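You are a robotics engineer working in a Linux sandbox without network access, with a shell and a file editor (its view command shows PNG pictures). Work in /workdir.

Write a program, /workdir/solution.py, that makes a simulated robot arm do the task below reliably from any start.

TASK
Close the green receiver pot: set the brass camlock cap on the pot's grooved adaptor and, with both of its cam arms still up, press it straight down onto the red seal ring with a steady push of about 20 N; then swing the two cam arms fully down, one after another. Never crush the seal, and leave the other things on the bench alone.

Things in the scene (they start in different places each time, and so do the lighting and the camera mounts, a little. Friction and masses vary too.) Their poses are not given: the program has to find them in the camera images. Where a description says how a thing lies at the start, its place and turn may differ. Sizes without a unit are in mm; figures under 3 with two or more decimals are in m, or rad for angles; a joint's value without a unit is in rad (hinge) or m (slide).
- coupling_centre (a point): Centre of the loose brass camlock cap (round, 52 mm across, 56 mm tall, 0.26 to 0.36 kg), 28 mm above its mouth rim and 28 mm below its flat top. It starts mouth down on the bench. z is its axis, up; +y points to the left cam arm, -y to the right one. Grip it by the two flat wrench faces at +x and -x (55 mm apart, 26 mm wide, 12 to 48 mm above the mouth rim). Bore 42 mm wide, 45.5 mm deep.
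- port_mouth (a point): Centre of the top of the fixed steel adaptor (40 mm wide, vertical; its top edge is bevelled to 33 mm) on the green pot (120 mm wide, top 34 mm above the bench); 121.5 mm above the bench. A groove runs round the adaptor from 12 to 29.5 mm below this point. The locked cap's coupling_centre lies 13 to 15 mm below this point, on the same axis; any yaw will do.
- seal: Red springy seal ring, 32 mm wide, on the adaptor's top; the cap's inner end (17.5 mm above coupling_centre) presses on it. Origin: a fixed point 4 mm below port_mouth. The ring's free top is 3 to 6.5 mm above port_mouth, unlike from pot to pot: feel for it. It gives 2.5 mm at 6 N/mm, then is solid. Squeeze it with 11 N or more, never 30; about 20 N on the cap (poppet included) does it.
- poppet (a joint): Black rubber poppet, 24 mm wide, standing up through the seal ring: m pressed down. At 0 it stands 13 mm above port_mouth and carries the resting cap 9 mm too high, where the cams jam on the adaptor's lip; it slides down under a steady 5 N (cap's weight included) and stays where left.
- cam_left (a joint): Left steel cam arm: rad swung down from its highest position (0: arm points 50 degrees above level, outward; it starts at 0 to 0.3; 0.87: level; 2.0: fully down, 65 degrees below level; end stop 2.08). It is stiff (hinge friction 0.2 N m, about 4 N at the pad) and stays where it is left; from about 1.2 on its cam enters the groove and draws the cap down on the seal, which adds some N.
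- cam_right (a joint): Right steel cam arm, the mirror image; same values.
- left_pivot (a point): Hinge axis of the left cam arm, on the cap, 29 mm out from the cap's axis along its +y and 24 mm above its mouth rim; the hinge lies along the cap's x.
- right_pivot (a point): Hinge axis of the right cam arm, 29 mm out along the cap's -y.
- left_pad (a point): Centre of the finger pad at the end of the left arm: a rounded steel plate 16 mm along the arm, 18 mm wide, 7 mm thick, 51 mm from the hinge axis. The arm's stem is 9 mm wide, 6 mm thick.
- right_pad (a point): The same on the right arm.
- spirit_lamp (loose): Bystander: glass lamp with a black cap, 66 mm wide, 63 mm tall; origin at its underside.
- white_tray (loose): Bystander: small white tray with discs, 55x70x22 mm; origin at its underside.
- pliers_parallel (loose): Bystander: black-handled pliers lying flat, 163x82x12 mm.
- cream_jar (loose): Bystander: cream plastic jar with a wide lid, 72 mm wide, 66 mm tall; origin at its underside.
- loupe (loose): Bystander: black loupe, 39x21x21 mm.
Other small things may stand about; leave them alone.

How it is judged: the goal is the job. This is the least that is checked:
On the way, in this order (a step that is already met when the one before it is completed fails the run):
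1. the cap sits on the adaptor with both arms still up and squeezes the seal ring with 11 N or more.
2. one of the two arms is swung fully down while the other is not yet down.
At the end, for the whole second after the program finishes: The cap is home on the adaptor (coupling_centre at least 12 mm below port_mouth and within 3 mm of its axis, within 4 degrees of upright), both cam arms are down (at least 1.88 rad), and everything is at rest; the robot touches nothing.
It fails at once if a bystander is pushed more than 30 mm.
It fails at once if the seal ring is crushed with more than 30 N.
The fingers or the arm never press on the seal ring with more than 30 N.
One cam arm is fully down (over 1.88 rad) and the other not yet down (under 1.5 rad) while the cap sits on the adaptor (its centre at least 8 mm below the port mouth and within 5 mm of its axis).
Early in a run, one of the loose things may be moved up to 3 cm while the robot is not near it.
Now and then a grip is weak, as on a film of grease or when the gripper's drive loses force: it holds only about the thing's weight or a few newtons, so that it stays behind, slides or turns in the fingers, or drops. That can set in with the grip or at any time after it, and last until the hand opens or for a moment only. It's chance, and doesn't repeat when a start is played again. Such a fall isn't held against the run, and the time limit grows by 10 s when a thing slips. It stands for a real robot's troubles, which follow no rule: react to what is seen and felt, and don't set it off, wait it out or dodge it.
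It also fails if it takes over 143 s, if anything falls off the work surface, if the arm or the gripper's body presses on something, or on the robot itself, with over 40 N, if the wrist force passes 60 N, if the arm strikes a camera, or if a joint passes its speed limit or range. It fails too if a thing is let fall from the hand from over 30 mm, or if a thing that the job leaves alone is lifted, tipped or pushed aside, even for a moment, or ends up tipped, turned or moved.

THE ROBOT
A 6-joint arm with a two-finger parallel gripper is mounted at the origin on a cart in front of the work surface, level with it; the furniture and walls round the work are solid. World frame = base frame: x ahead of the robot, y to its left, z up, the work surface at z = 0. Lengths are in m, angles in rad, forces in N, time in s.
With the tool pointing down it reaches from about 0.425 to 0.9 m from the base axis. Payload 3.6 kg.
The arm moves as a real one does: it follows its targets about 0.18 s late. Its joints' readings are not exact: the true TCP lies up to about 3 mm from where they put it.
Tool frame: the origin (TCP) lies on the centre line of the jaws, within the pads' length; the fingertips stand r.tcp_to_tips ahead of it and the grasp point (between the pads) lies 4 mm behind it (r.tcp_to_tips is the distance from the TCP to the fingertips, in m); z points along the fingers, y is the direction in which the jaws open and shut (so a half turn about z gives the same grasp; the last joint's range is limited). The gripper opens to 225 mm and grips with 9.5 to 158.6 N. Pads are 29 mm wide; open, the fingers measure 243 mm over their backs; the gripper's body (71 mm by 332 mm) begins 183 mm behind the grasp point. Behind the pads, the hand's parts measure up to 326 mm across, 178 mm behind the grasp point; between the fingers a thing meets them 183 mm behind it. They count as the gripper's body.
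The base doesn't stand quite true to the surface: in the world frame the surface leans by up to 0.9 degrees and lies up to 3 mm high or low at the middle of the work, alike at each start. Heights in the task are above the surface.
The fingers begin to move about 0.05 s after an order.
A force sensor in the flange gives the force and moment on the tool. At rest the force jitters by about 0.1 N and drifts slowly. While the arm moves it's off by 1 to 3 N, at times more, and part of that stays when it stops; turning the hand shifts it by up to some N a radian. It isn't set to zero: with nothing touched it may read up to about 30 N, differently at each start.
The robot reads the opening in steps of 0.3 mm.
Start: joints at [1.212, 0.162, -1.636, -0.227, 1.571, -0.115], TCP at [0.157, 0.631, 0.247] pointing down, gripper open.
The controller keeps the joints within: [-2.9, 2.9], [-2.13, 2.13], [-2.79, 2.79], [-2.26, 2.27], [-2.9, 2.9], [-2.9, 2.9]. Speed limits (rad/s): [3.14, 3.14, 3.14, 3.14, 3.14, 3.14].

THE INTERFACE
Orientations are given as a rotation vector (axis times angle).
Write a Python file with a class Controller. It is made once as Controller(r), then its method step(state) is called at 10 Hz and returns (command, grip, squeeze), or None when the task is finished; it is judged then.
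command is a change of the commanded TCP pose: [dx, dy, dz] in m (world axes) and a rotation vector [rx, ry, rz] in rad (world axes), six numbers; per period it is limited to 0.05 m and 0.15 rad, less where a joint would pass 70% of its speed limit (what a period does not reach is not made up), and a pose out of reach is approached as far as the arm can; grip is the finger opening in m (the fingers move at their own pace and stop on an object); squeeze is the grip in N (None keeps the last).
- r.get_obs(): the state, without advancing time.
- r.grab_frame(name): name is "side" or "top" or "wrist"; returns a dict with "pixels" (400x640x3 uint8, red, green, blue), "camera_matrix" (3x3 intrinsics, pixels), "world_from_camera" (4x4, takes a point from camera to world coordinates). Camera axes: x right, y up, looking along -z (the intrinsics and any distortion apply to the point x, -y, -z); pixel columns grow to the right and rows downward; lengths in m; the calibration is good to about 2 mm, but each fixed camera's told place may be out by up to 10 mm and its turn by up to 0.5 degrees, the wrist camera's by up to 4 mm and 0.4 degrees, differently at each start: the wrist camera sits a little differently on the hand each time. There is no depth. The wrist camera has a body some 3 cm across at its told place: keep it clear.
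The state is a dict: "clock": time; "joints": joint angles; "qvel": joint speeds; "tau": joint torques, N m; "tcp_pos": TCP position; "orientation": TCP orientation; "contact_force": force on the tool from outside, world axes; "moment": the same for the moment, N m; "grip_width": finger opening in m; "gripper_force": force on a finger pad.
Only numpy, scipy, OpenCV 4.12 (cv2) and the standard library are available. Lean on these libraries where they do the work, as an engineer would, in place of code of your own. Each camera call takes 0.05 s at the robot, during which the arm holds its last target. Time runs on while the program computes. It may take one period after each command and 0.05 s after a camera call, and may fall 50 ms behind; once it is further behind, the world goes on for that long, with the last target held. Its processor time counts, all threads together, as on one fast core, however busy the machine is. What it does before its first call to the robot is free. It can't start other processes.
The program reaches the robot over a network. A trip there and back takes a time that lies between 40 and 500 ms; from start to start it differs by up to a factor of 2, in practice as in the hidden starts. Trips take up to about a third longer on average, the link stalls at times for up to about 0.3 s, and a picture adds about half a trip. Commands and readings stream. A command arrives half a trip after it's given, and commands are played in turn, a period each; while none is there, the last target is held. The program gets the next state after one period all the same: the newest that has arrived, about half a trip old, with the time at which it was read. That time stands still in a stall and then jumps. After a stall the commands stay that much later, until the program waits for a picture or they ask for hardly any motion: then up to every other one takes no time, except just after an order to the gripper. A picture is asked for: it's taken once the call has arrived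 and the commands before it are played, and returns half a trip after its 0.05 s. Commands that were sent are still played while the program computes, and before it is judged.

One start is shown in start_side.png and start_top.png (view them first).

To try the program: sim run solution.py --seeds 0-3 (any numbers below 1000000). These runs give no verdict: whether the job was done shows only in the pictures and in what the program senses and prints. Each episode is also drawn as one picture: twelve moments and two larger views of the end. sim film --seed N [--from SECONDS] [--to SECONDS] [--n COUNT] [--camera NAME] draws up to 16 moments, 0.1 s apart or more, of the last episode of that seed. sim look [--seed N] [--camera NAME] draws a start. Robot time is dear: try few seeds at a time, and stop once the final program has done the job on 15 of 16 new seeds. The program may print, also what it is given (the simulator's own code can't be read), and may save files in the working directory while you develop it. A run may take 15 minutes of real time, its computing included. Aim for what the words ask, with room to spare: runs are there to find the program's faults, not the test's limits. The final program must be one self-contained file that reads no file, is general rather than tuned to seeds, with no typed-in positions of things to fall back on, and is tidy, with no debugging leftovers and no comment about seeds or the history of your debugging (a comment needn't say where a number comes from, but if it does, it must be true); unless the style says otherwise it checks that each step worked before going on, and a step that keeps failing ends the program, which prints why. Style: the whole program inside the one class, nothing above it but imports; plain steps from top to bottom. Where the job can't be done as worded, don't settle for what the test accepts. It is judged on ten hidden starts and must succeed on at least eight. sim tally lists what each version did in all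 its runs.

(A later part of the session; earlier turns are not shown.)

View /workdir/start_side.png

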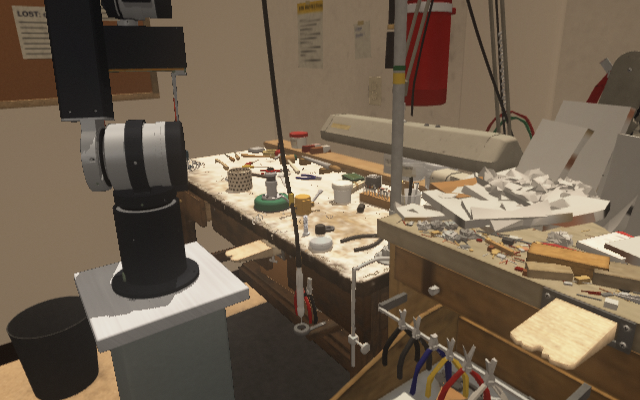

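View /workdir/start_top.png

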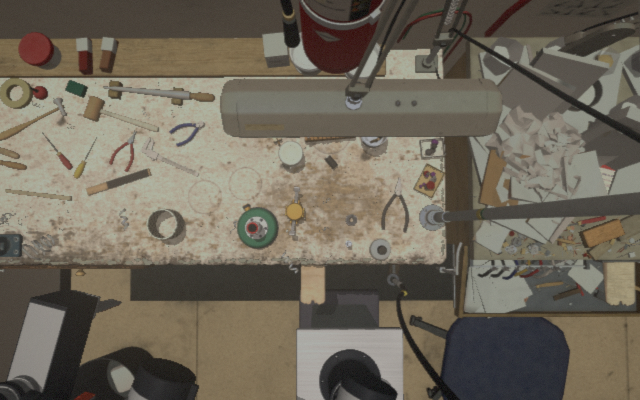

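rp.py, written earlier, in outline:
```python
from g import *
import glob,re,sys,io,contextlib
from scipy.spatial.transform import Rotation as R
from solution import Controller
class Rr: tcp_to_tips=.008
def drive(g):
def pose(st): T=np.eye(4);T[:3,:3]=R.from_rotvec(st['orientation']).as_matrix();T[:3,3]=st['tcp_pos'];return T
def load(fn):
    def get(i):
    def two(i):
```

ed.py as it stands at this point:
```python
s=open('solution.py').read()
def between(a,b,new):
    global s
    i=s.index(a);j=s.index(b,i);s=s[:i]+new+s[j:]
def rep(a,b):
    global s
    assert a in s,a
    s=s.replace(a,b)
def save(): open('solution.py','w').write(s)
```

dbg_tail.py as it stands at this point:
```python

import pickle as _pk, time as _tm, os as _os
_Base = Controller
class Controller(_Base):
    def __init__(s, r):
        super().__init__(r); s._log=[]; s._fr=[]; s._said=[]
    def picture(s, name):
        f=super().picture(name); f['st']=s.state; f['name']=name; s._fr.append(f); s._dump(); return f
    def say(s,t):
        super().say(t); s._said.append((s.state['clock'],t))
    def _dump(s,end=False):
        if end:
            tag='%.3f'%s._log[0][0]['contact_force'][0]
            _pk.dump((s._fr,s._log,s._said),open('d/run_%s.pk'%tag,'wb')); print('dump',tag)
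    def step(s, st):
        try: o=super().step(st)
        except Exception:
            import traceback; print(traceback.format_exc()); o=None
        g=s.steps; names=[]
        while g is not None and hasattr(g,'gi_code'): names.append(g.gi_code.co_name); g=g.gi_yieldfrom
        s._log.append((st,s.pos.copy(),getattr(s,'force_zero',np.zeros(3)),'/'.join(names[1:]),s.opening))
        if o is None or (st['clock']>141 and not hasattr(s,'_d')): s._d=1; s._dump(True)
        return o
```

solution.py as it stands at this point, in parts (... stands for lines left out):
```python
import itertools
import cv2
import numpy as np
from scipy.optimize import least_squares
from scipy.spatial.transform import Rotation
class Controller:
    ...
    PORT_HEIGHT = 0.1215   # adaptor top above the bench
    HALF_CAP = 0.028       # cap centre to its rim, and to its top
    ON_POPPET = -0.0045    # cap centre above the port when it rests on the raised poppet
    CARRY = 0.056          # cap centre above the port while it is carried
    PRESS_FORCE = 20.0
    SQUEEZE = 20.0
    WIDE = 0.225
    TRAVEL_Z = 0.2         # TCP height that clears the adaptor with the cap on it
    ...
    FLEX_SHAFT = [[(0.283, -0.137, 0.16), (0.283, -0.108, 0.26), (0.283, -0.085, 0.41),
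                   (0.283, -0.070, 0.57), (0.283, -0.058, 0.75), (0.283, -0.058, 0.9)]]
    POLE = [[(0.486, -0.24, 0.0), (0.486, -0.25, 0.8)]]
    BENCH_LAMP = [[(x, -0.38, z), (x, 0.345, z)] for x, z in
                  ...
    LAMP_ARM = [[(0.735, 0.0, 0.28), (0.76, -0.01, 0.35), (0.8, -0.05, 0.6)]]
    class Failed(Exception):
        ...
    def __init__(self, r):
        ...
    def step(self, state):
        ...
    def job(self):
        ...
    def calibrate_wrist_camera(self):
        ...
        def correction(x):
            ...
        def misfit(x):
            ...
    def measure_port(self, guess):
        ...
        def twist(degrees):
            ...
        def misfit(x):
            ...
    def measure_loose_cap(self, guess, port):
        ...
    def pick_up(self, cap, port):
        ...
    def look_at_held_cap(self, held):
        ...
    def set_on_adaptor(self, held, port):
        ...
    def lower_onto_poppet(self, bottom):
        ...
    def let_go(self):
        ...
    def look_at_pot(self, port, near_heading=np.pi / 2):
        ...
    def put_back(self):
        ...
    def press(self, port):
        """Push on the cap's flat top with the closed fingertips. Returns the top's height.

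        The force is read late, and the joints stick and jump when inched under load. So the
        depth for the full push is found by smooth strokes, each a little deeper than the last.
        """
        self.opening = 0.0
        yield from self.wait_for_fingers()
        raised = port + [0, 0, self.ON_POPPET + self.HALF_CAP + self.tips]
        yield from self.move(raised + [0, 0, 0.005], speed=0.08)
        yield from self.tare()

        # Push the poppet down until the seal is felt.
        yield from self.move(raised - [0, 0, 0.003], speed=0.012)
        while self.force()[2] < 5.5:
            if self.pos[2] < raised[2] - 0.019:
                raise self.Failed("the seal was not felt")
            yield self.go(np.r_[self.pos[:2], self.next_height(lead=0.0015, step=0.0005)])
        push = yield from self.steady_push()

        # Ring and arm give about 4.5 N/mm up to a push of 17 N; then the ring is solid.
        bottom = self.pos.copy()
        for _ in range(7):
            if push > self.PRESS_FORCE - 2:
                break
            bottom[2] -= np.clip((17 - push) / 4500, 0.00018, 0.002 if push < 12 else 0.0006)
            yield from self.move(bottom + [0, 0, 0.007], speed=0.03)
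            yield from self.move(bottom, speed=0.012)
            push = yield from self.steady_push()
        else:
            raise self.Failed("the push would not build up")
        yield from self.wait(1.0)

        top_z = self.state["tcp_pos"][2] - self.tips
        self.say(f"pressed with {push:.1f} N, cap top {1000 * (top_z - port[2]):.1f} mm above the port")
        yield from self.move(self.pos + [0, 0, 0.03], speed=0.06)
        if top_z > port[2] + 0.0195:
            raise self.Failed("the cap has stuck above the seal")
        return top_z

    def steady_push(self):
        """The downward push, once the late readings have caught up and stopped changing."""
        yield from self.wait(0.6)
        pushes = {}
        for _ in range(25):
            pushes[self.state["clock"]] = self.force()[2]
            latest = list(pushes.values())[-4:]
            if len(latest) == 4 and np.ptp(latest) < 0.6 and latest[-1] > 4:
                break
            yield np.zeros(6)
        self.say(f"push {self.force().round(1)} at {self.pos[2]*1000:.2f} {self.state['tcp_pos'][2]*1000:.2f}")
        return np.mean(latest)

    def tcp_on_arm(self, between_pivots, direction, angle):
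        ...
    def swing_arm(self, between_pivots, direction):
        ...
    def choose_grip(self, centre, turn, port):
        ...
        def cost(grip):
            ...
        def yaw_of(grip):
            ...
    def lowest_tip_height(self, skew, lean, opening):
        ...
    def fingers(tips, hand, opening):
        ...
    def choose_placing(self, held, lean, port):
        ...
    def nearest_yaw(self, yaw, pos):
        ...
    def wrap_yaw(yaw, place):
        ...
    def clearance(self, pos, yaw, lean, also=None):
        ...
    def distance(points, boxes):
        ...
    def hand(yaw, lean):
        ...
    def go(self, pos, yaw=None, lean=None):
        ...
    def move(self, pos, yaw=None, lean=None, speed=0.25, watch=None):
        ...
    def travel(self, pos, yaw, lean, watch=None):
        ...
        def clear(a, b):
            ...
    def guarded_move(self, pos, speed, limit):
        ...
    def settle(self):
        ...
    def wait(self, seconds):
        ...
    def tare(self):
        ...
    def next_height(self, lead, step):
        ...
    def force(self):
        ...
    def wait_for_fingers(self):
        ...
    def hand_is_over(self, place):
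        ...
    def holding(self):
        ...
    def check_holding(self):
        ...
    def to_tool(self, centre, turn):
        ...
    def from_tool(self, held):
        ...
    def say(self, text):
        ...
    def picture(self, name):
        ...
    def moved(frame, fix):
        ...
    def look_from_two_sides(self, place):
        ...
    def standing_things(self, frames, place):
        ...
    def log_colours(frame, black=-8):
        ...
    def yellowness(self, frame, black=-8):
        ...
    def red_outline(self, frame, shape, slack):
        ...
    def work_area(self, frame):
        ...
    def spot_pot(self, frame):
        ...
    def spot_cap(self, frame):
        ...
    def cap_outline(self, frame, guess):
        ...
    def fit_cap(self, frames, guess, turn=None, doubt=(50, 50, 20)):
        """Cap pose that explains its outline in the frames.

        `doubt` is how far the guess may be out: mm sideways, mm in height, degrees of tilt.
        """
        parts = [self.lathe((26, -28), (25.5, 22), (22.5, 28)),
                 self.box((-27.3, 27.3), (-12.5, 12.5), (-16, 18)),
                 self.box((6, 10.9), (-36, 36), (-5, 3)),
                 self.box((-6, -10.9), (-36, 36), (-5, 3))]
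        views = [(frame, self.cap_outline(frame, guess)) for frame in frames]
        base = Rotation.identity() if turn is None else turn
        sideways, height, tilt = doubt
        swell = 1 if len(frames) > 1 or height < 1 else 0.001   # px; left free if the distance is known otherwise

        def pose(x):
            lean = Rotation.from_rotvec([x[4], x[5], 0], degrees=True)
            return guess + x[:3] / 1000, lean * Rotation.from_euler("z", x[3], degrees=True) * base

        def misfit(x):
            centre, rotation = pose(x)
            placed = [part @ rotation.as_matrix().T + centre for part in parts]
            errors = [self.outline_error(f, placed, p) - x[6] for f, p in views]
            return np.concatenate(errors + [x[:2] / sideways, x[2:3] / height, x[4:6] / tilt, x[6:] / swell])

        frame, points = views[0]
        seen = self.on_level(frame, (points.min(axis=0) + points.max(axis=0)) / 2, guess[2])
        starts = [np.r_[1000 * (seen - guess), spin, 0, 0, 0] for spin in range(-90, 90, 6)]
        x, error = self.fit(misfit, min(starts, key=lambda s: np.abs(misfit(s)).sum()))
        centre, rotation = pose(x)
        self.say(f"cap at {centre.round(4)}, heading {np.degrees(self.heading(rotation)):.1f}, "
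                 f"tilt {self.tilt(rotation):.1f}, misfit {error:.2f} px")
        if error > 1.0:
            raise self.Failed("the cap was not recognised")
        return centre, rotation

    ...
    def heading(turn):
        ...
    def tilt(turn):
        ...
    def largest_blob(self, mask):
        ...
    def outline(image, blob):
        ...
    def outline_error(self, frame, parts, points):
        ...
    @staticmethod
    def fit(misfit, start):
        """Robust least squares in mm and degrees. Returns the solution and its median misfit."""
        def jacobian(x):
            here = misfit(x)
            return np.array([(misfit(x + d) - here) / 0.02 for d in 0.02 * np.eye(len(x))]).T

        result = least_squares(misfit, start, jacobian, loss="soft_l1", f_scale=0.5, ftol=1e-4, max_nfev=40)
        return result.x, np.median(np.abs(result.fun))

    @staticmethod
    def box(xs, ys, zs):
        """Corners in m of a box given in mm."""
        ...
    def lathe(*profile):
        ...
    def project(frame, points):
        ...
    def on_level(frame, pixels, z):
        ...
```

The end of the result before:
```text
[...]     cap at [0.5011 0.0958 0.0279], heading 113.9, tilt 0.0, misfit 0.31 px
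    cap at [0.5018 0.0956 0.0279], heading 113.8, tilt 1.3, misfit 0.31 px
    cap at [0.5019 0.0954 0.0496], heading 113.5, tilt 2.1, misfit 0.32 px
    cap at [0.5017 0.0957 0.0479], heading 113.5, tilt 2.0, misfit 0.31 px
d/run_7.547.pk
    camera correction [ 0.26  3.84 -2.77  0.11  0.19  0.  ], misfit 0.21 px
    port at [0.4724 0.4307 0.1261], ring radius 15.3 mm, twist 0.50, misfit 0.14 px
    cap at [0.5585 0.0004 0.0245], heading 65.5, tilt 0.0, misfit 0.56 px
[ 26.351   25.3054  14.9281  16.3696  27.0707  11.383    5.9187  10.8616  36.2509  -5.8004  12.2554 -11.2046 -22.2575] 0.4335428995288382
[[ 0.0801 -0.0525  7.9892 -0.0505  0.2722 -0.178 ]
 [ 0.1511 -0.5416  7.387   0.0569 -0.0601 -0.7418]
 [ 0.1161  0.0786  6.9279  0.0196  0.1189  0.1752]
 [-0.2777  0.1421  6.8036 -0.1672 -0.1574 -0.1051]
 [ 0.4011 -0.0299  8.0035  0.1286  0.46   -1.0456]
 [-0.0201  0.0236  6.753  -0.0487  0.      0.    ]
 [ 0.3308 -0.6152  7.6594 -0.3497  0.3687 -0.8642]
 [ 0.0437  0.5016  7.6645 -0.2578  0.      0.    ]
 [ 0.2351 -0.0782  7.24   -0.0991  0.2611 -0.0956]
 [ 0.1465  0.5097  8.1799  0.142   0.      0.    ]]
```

```bash
cd /workdir; cat > ov.py <<'E'
from rp import *
D=pickle.load(open('d/shape.pk','rb'));c=Controller(Rr());im=[]
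parts=[c.lathe((26,-28),(25.5,22),(22.5,28)),c.box((-27.3,27.3),(-12.5,12.5),(-16,18)),c.box((6,10.9),(-36,36),(-5,3)),c.box((-6,-10.9),(-36,36),(-5,3))]
for i,j in ((1,2),(1,3),(7,0),(7,1),(9,0),(3,3)):
    cen,turn,V=D[i];f,p,k=V[j];u,v=p.mean(0).astype(int)-65;u=min(u,510);a=cv2.resize(f['pixels'][v:v+130,u:u+130,::-1],None,fx=5,fy=5,interpolation=cv2.INTER_CUBIC);a=cv2.convertScaleAbs(a,alpha=1.4)
    for P in parts: cv2.polylines(a,[cv2.convexHull(((proj(f,turn.apply(P)+cen+[0,0,.02*k])-(u,v)+.5)*5).astype('i4'))],1,(255,0,0))
    for q in p: cv2.circle(a,((q-(u,v)+.5)*5).astype(int),1,(0,0,255),-1)
    im.append(a)
c,get,fr,said,port=load('d/run_5.980.pk')
for i in (2,3,3):
    f=get(i);p=c.red_outline(f,c.lathe((16,0))+c.spot_pot(fr[1]),32);u,v=p.mean(0).astype(int)-32;a=cv2.resize(f['pixels'][v:v+65,u:u+65,::-1],None,fx=10,fy=10,interpolation=cv2.INTER_CUBIC)
    for q in p: cv2.circle(a,((q-(u,v)+.5)*10).astype(int),2,(255,0,0),-1)
    im.append(a)
cv2.imwrite('m.png',np.vstack([np.hstack(im[i:i+3]) for i in (0,3,6)]))
E
python3 ov.py
```

View /workdir/m.png

```text
    camera correction [-0.27 -0.29 -2.37 -0.25  0.01 -0.3 ], misfit 0.21 px
    port at [0.5168 0.2345 0.1232], ring radius 15.2 mm, twist -0.42, misfit 0.14 px
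```

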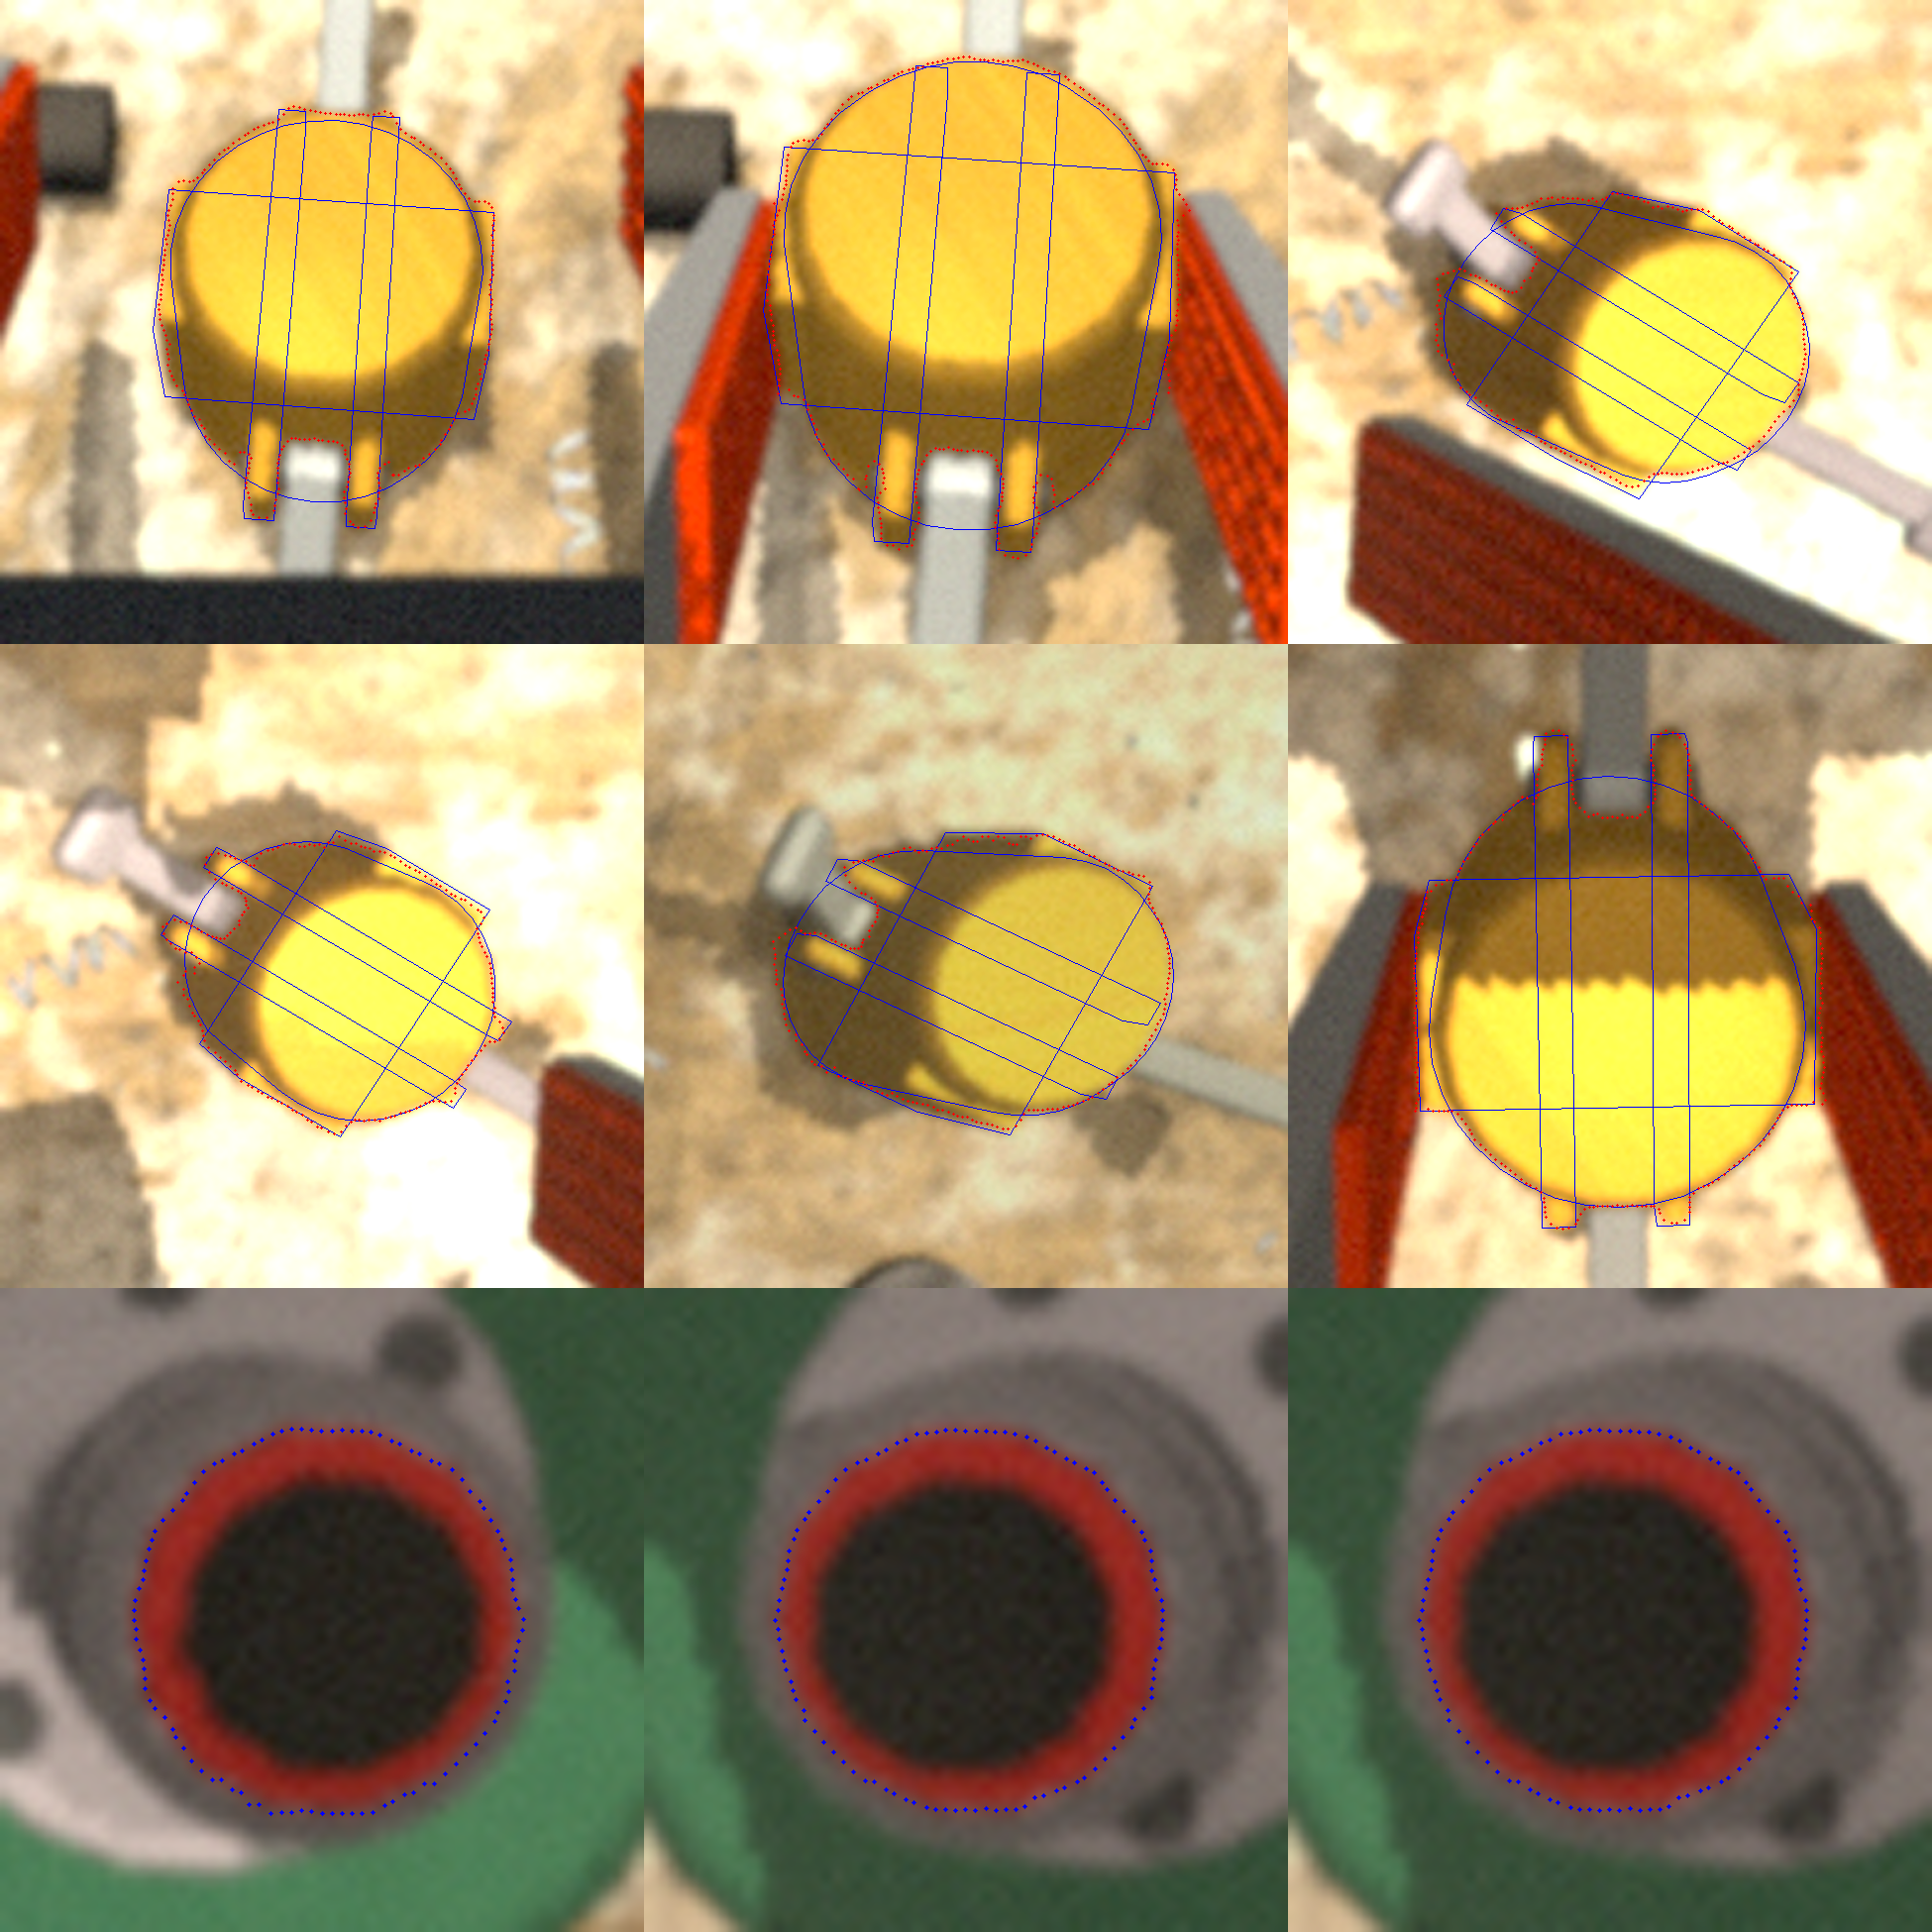

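```bash
cd /workdir; cat > edit7.py <<'E'
from ed import *
between('        result = least_squares(misfit, start','        return result.x','''        for loss in ("soft_l1", "cauchy"):   # the second ignores outline that belongs to something in front
            result = least_squares(misfit, start, jacobian, loss=loss, f_scale=0.5, ftol=1e-4, max_nfev=25)
            start = result.x
''')
rep('''self.lathe((26, -28), (25.5, 22), (22.5, 28))''','''self.lathe((26, -28), (25.7, 23), (23, 28))''')
rep("(-12.5, 12.5), (-16, 18))","(-12.5, 12.5), (-16, 19))")
between('        # Ring and arm give about','        top_z = self.state["tcp_pos"][2] - self.tips','''        # Ring and arm together give 3.3 N/mm up to a push of 16 N, and 25 N/mm once the ring is solid.
        bottom = self.pos - [0, 0, np.clip((14.5 - push) / 3300, 0.001, 0.002)]
        for _ in range(7):
            yield from self.move(bottom, speed=0.018)
            push = yield from self.steady_push()
            if push > self.PRESS_FORCE - 2.5:
                break
            bottom = bottom - [0, 0, np.clip((16 - push) / 3300, 0, 0.0006) + 0.0001]
            yield from self.move(bottom + [0, 0, 0.016], speed=0.06)
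            yield from self.wait(0.3)
        else:
            raise self.Failed("the push would not build up")
        yield from self.wait(1.0)

''')
rep("        yield from self.wait(0.6)\n        pushes = {}","        yield from self.wait(0.9)\n        pushes = {}")
save()
E
python3 edit7.py; grep -c "loss in" solution.py
sed -i "s/f\['name'\]=name; s._fr/f['name']=name; f['fix']=s.camera_fix.copy(); s._fr/" dbg_tail.py
python3 rp.py | grep -v 'arms along\|camera corr'
```

```text
1
d/run_-17.977.pk
    port at [0.597  0.3261 0.123 ], ring radius 15.3 mm, twist 0.68, misfit 0.18 px
    cap at [0.5833 0.1426 0.0276], heading 161.2, tilt 0.0, misfit 0.23 px
    cap at [0.5836 0.1425 0.0276], heading 161.1, tilt 0.8, misfit 0.23 px
    cap at [0.5838 0.1424 0.0483], heading 161.1, tilt 1.1, misfit 0.31 px
    cap at [0.5836 0.1424 0.0476], heading 161.1, tilt 1.1, misfit 0.31 px
d/run_-3.482.pk
    port at [0.5348 0.4065 0.1251], ring radius 15.3 mm, twist 0.51, misfit 0.12 px
    cap at [0.5869 0.0627 0.027 ], heading 115.9, tilt 0.0, misfit 0.37 px
    cap at [0.5875 0.061  0.027 ], heading 116.0, tilt 0.6, misfit 0.30 px
    cap at [0.5867 0.0617 0.0474], heading 115.9, tilt 0.5, misfit 0.47 px
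    cap at [0.5868 0.0615 0.047 ], heading 115.8, tilt 0.5, misfit 0.46 px
d/run_-7.364.pk
    port at [0.4677 0.4597 0.1258], ring radius 15.3 mm, twist 0.61, misfit 0.18 px
    cap at [0.6394 0.0722 0.0256], heading 66.5, tilt 0.0, misfit 0.36 px
    cap at [0.6396 0.0725 0.0256], heading 66.5, tilt 1.3, misfit 0.24 px
    cap at [0.6392 0.0727 0.0438], heading 66.3, tilt 1.7, misfit 0.38 px
    cap at [0.6395 0.0727 0.0456], heading 66.4, tilt 1.7, misfit 0.40 px
d/run_-7.897.pk
    port at [0.4495 0.406  0.1239], ring radius 15.2 mm, twist 0.56, misfit 0.16 px
    cap at [0.4232 0.2036 0.027 ], heading 116.8, tilt 0.0, misfit 0.34 px
    cap at [0.4229 0.204  0.027 ], heading 116.7, tilt 0.8, misfit 0.28 px
    cap at [0.4236 0.2028 0.0505], heading 116.5, tilt 2.1, misfit 0.41 px
    cap at [0.423  0.2036 0.047 ], heading 116.7, tilt 1.4, misfit 0.43 px
d/run_0.826.pk
    port at [0.497  0.309  0.1239], ring radius 15.3 mm, twist 0.44, misfit 0.17 px
    cap at [0.5936 0.0155 0.0238], heading 89.9, tilt 0.0, misfit 0.34 px
    cap at [0.5948 0.0141 0.0238], heading 89.8, tilt 2.5, misfit 0.28 px
    cap at [0.5949 0.0134 0.0417], heading 90.3, tilt 2.2, misfit 0.42 px
    cap at [0.5946 0.0139 0.0438], heading 90.3, tilt 2.4, misfit 0.38 px
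d/run_3.007.pk
    port at [0.4286 0.2784 0.123 ], ring radius 15.1 mm, twist 0.56, misfit 0.19 px
    cap at [0.5866 0.2035 0.0276], heading 72.6, tilt 0.0, misfit 0.32 px
    cap at [0.5863 0.2037 0.0276], heading 72.5, tilt 0.9, misfit 0.30 px
d/run_5.339.pk
    port at [0.5851 0.2582 0.1245], ring radius 15.2 mm, twist 0.64, misfit 0.17 px
    cap at [0.5801 0.0599 0.0268], heading 126.2, tilt 0.0, misfit 0.40 px
    cap at [0.581  0.0584 0.0268], heading 125.6, tilt 0.8, misfit 0.31 px
    cap at [0.5804 0.0588 0.0483], heading 125.2, tilt 0.3, misfit 0.37 px
    cap at [0.5806 0.0584 0.0468], heading 125.1, tilt 0.4, misfit 0.35 px
d/run_5.980.pk
    port at [0.5168 0.2345 0.1232], ring radius 15.2 mm, twist -0.42, misfit 0.14 px
    cap at [0.4501 0.0239 0.0264], heading 59.7, tilt 0.0, misfit 0.64 px
d/run_6.846.pk
    port at [0.4424 0.3497 0.1221], ring radius 15.2 mm, twist 0.67, misfit 0.17 px
    cap at [0.5009 0.0958 0.0262], heading 113.9, tilt 0.0, misfit 0.29 px
    cap at [0.5017 0.0956 0.0262], heading 113.9, tilt 1.1, misfit 0.31 px
    cap at [0.5019 0.0952 0.0485], heading 113.6, tilt 1.7, misfit 0.32 px
    cap at [0.5017 0.0956 0.0462], heading 113.6, tilt 1.6, misfit 0.32 px
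d/run_7.547.pk
    port at [0.4724 0.4308 0.1261], ring radius 15.3 mm, twist 0.51, misfit 0.14 px
    cap at [0.5588 0.0012 0.0239], heading 65.6, tilt 0.0, misfit 0.45 px
```

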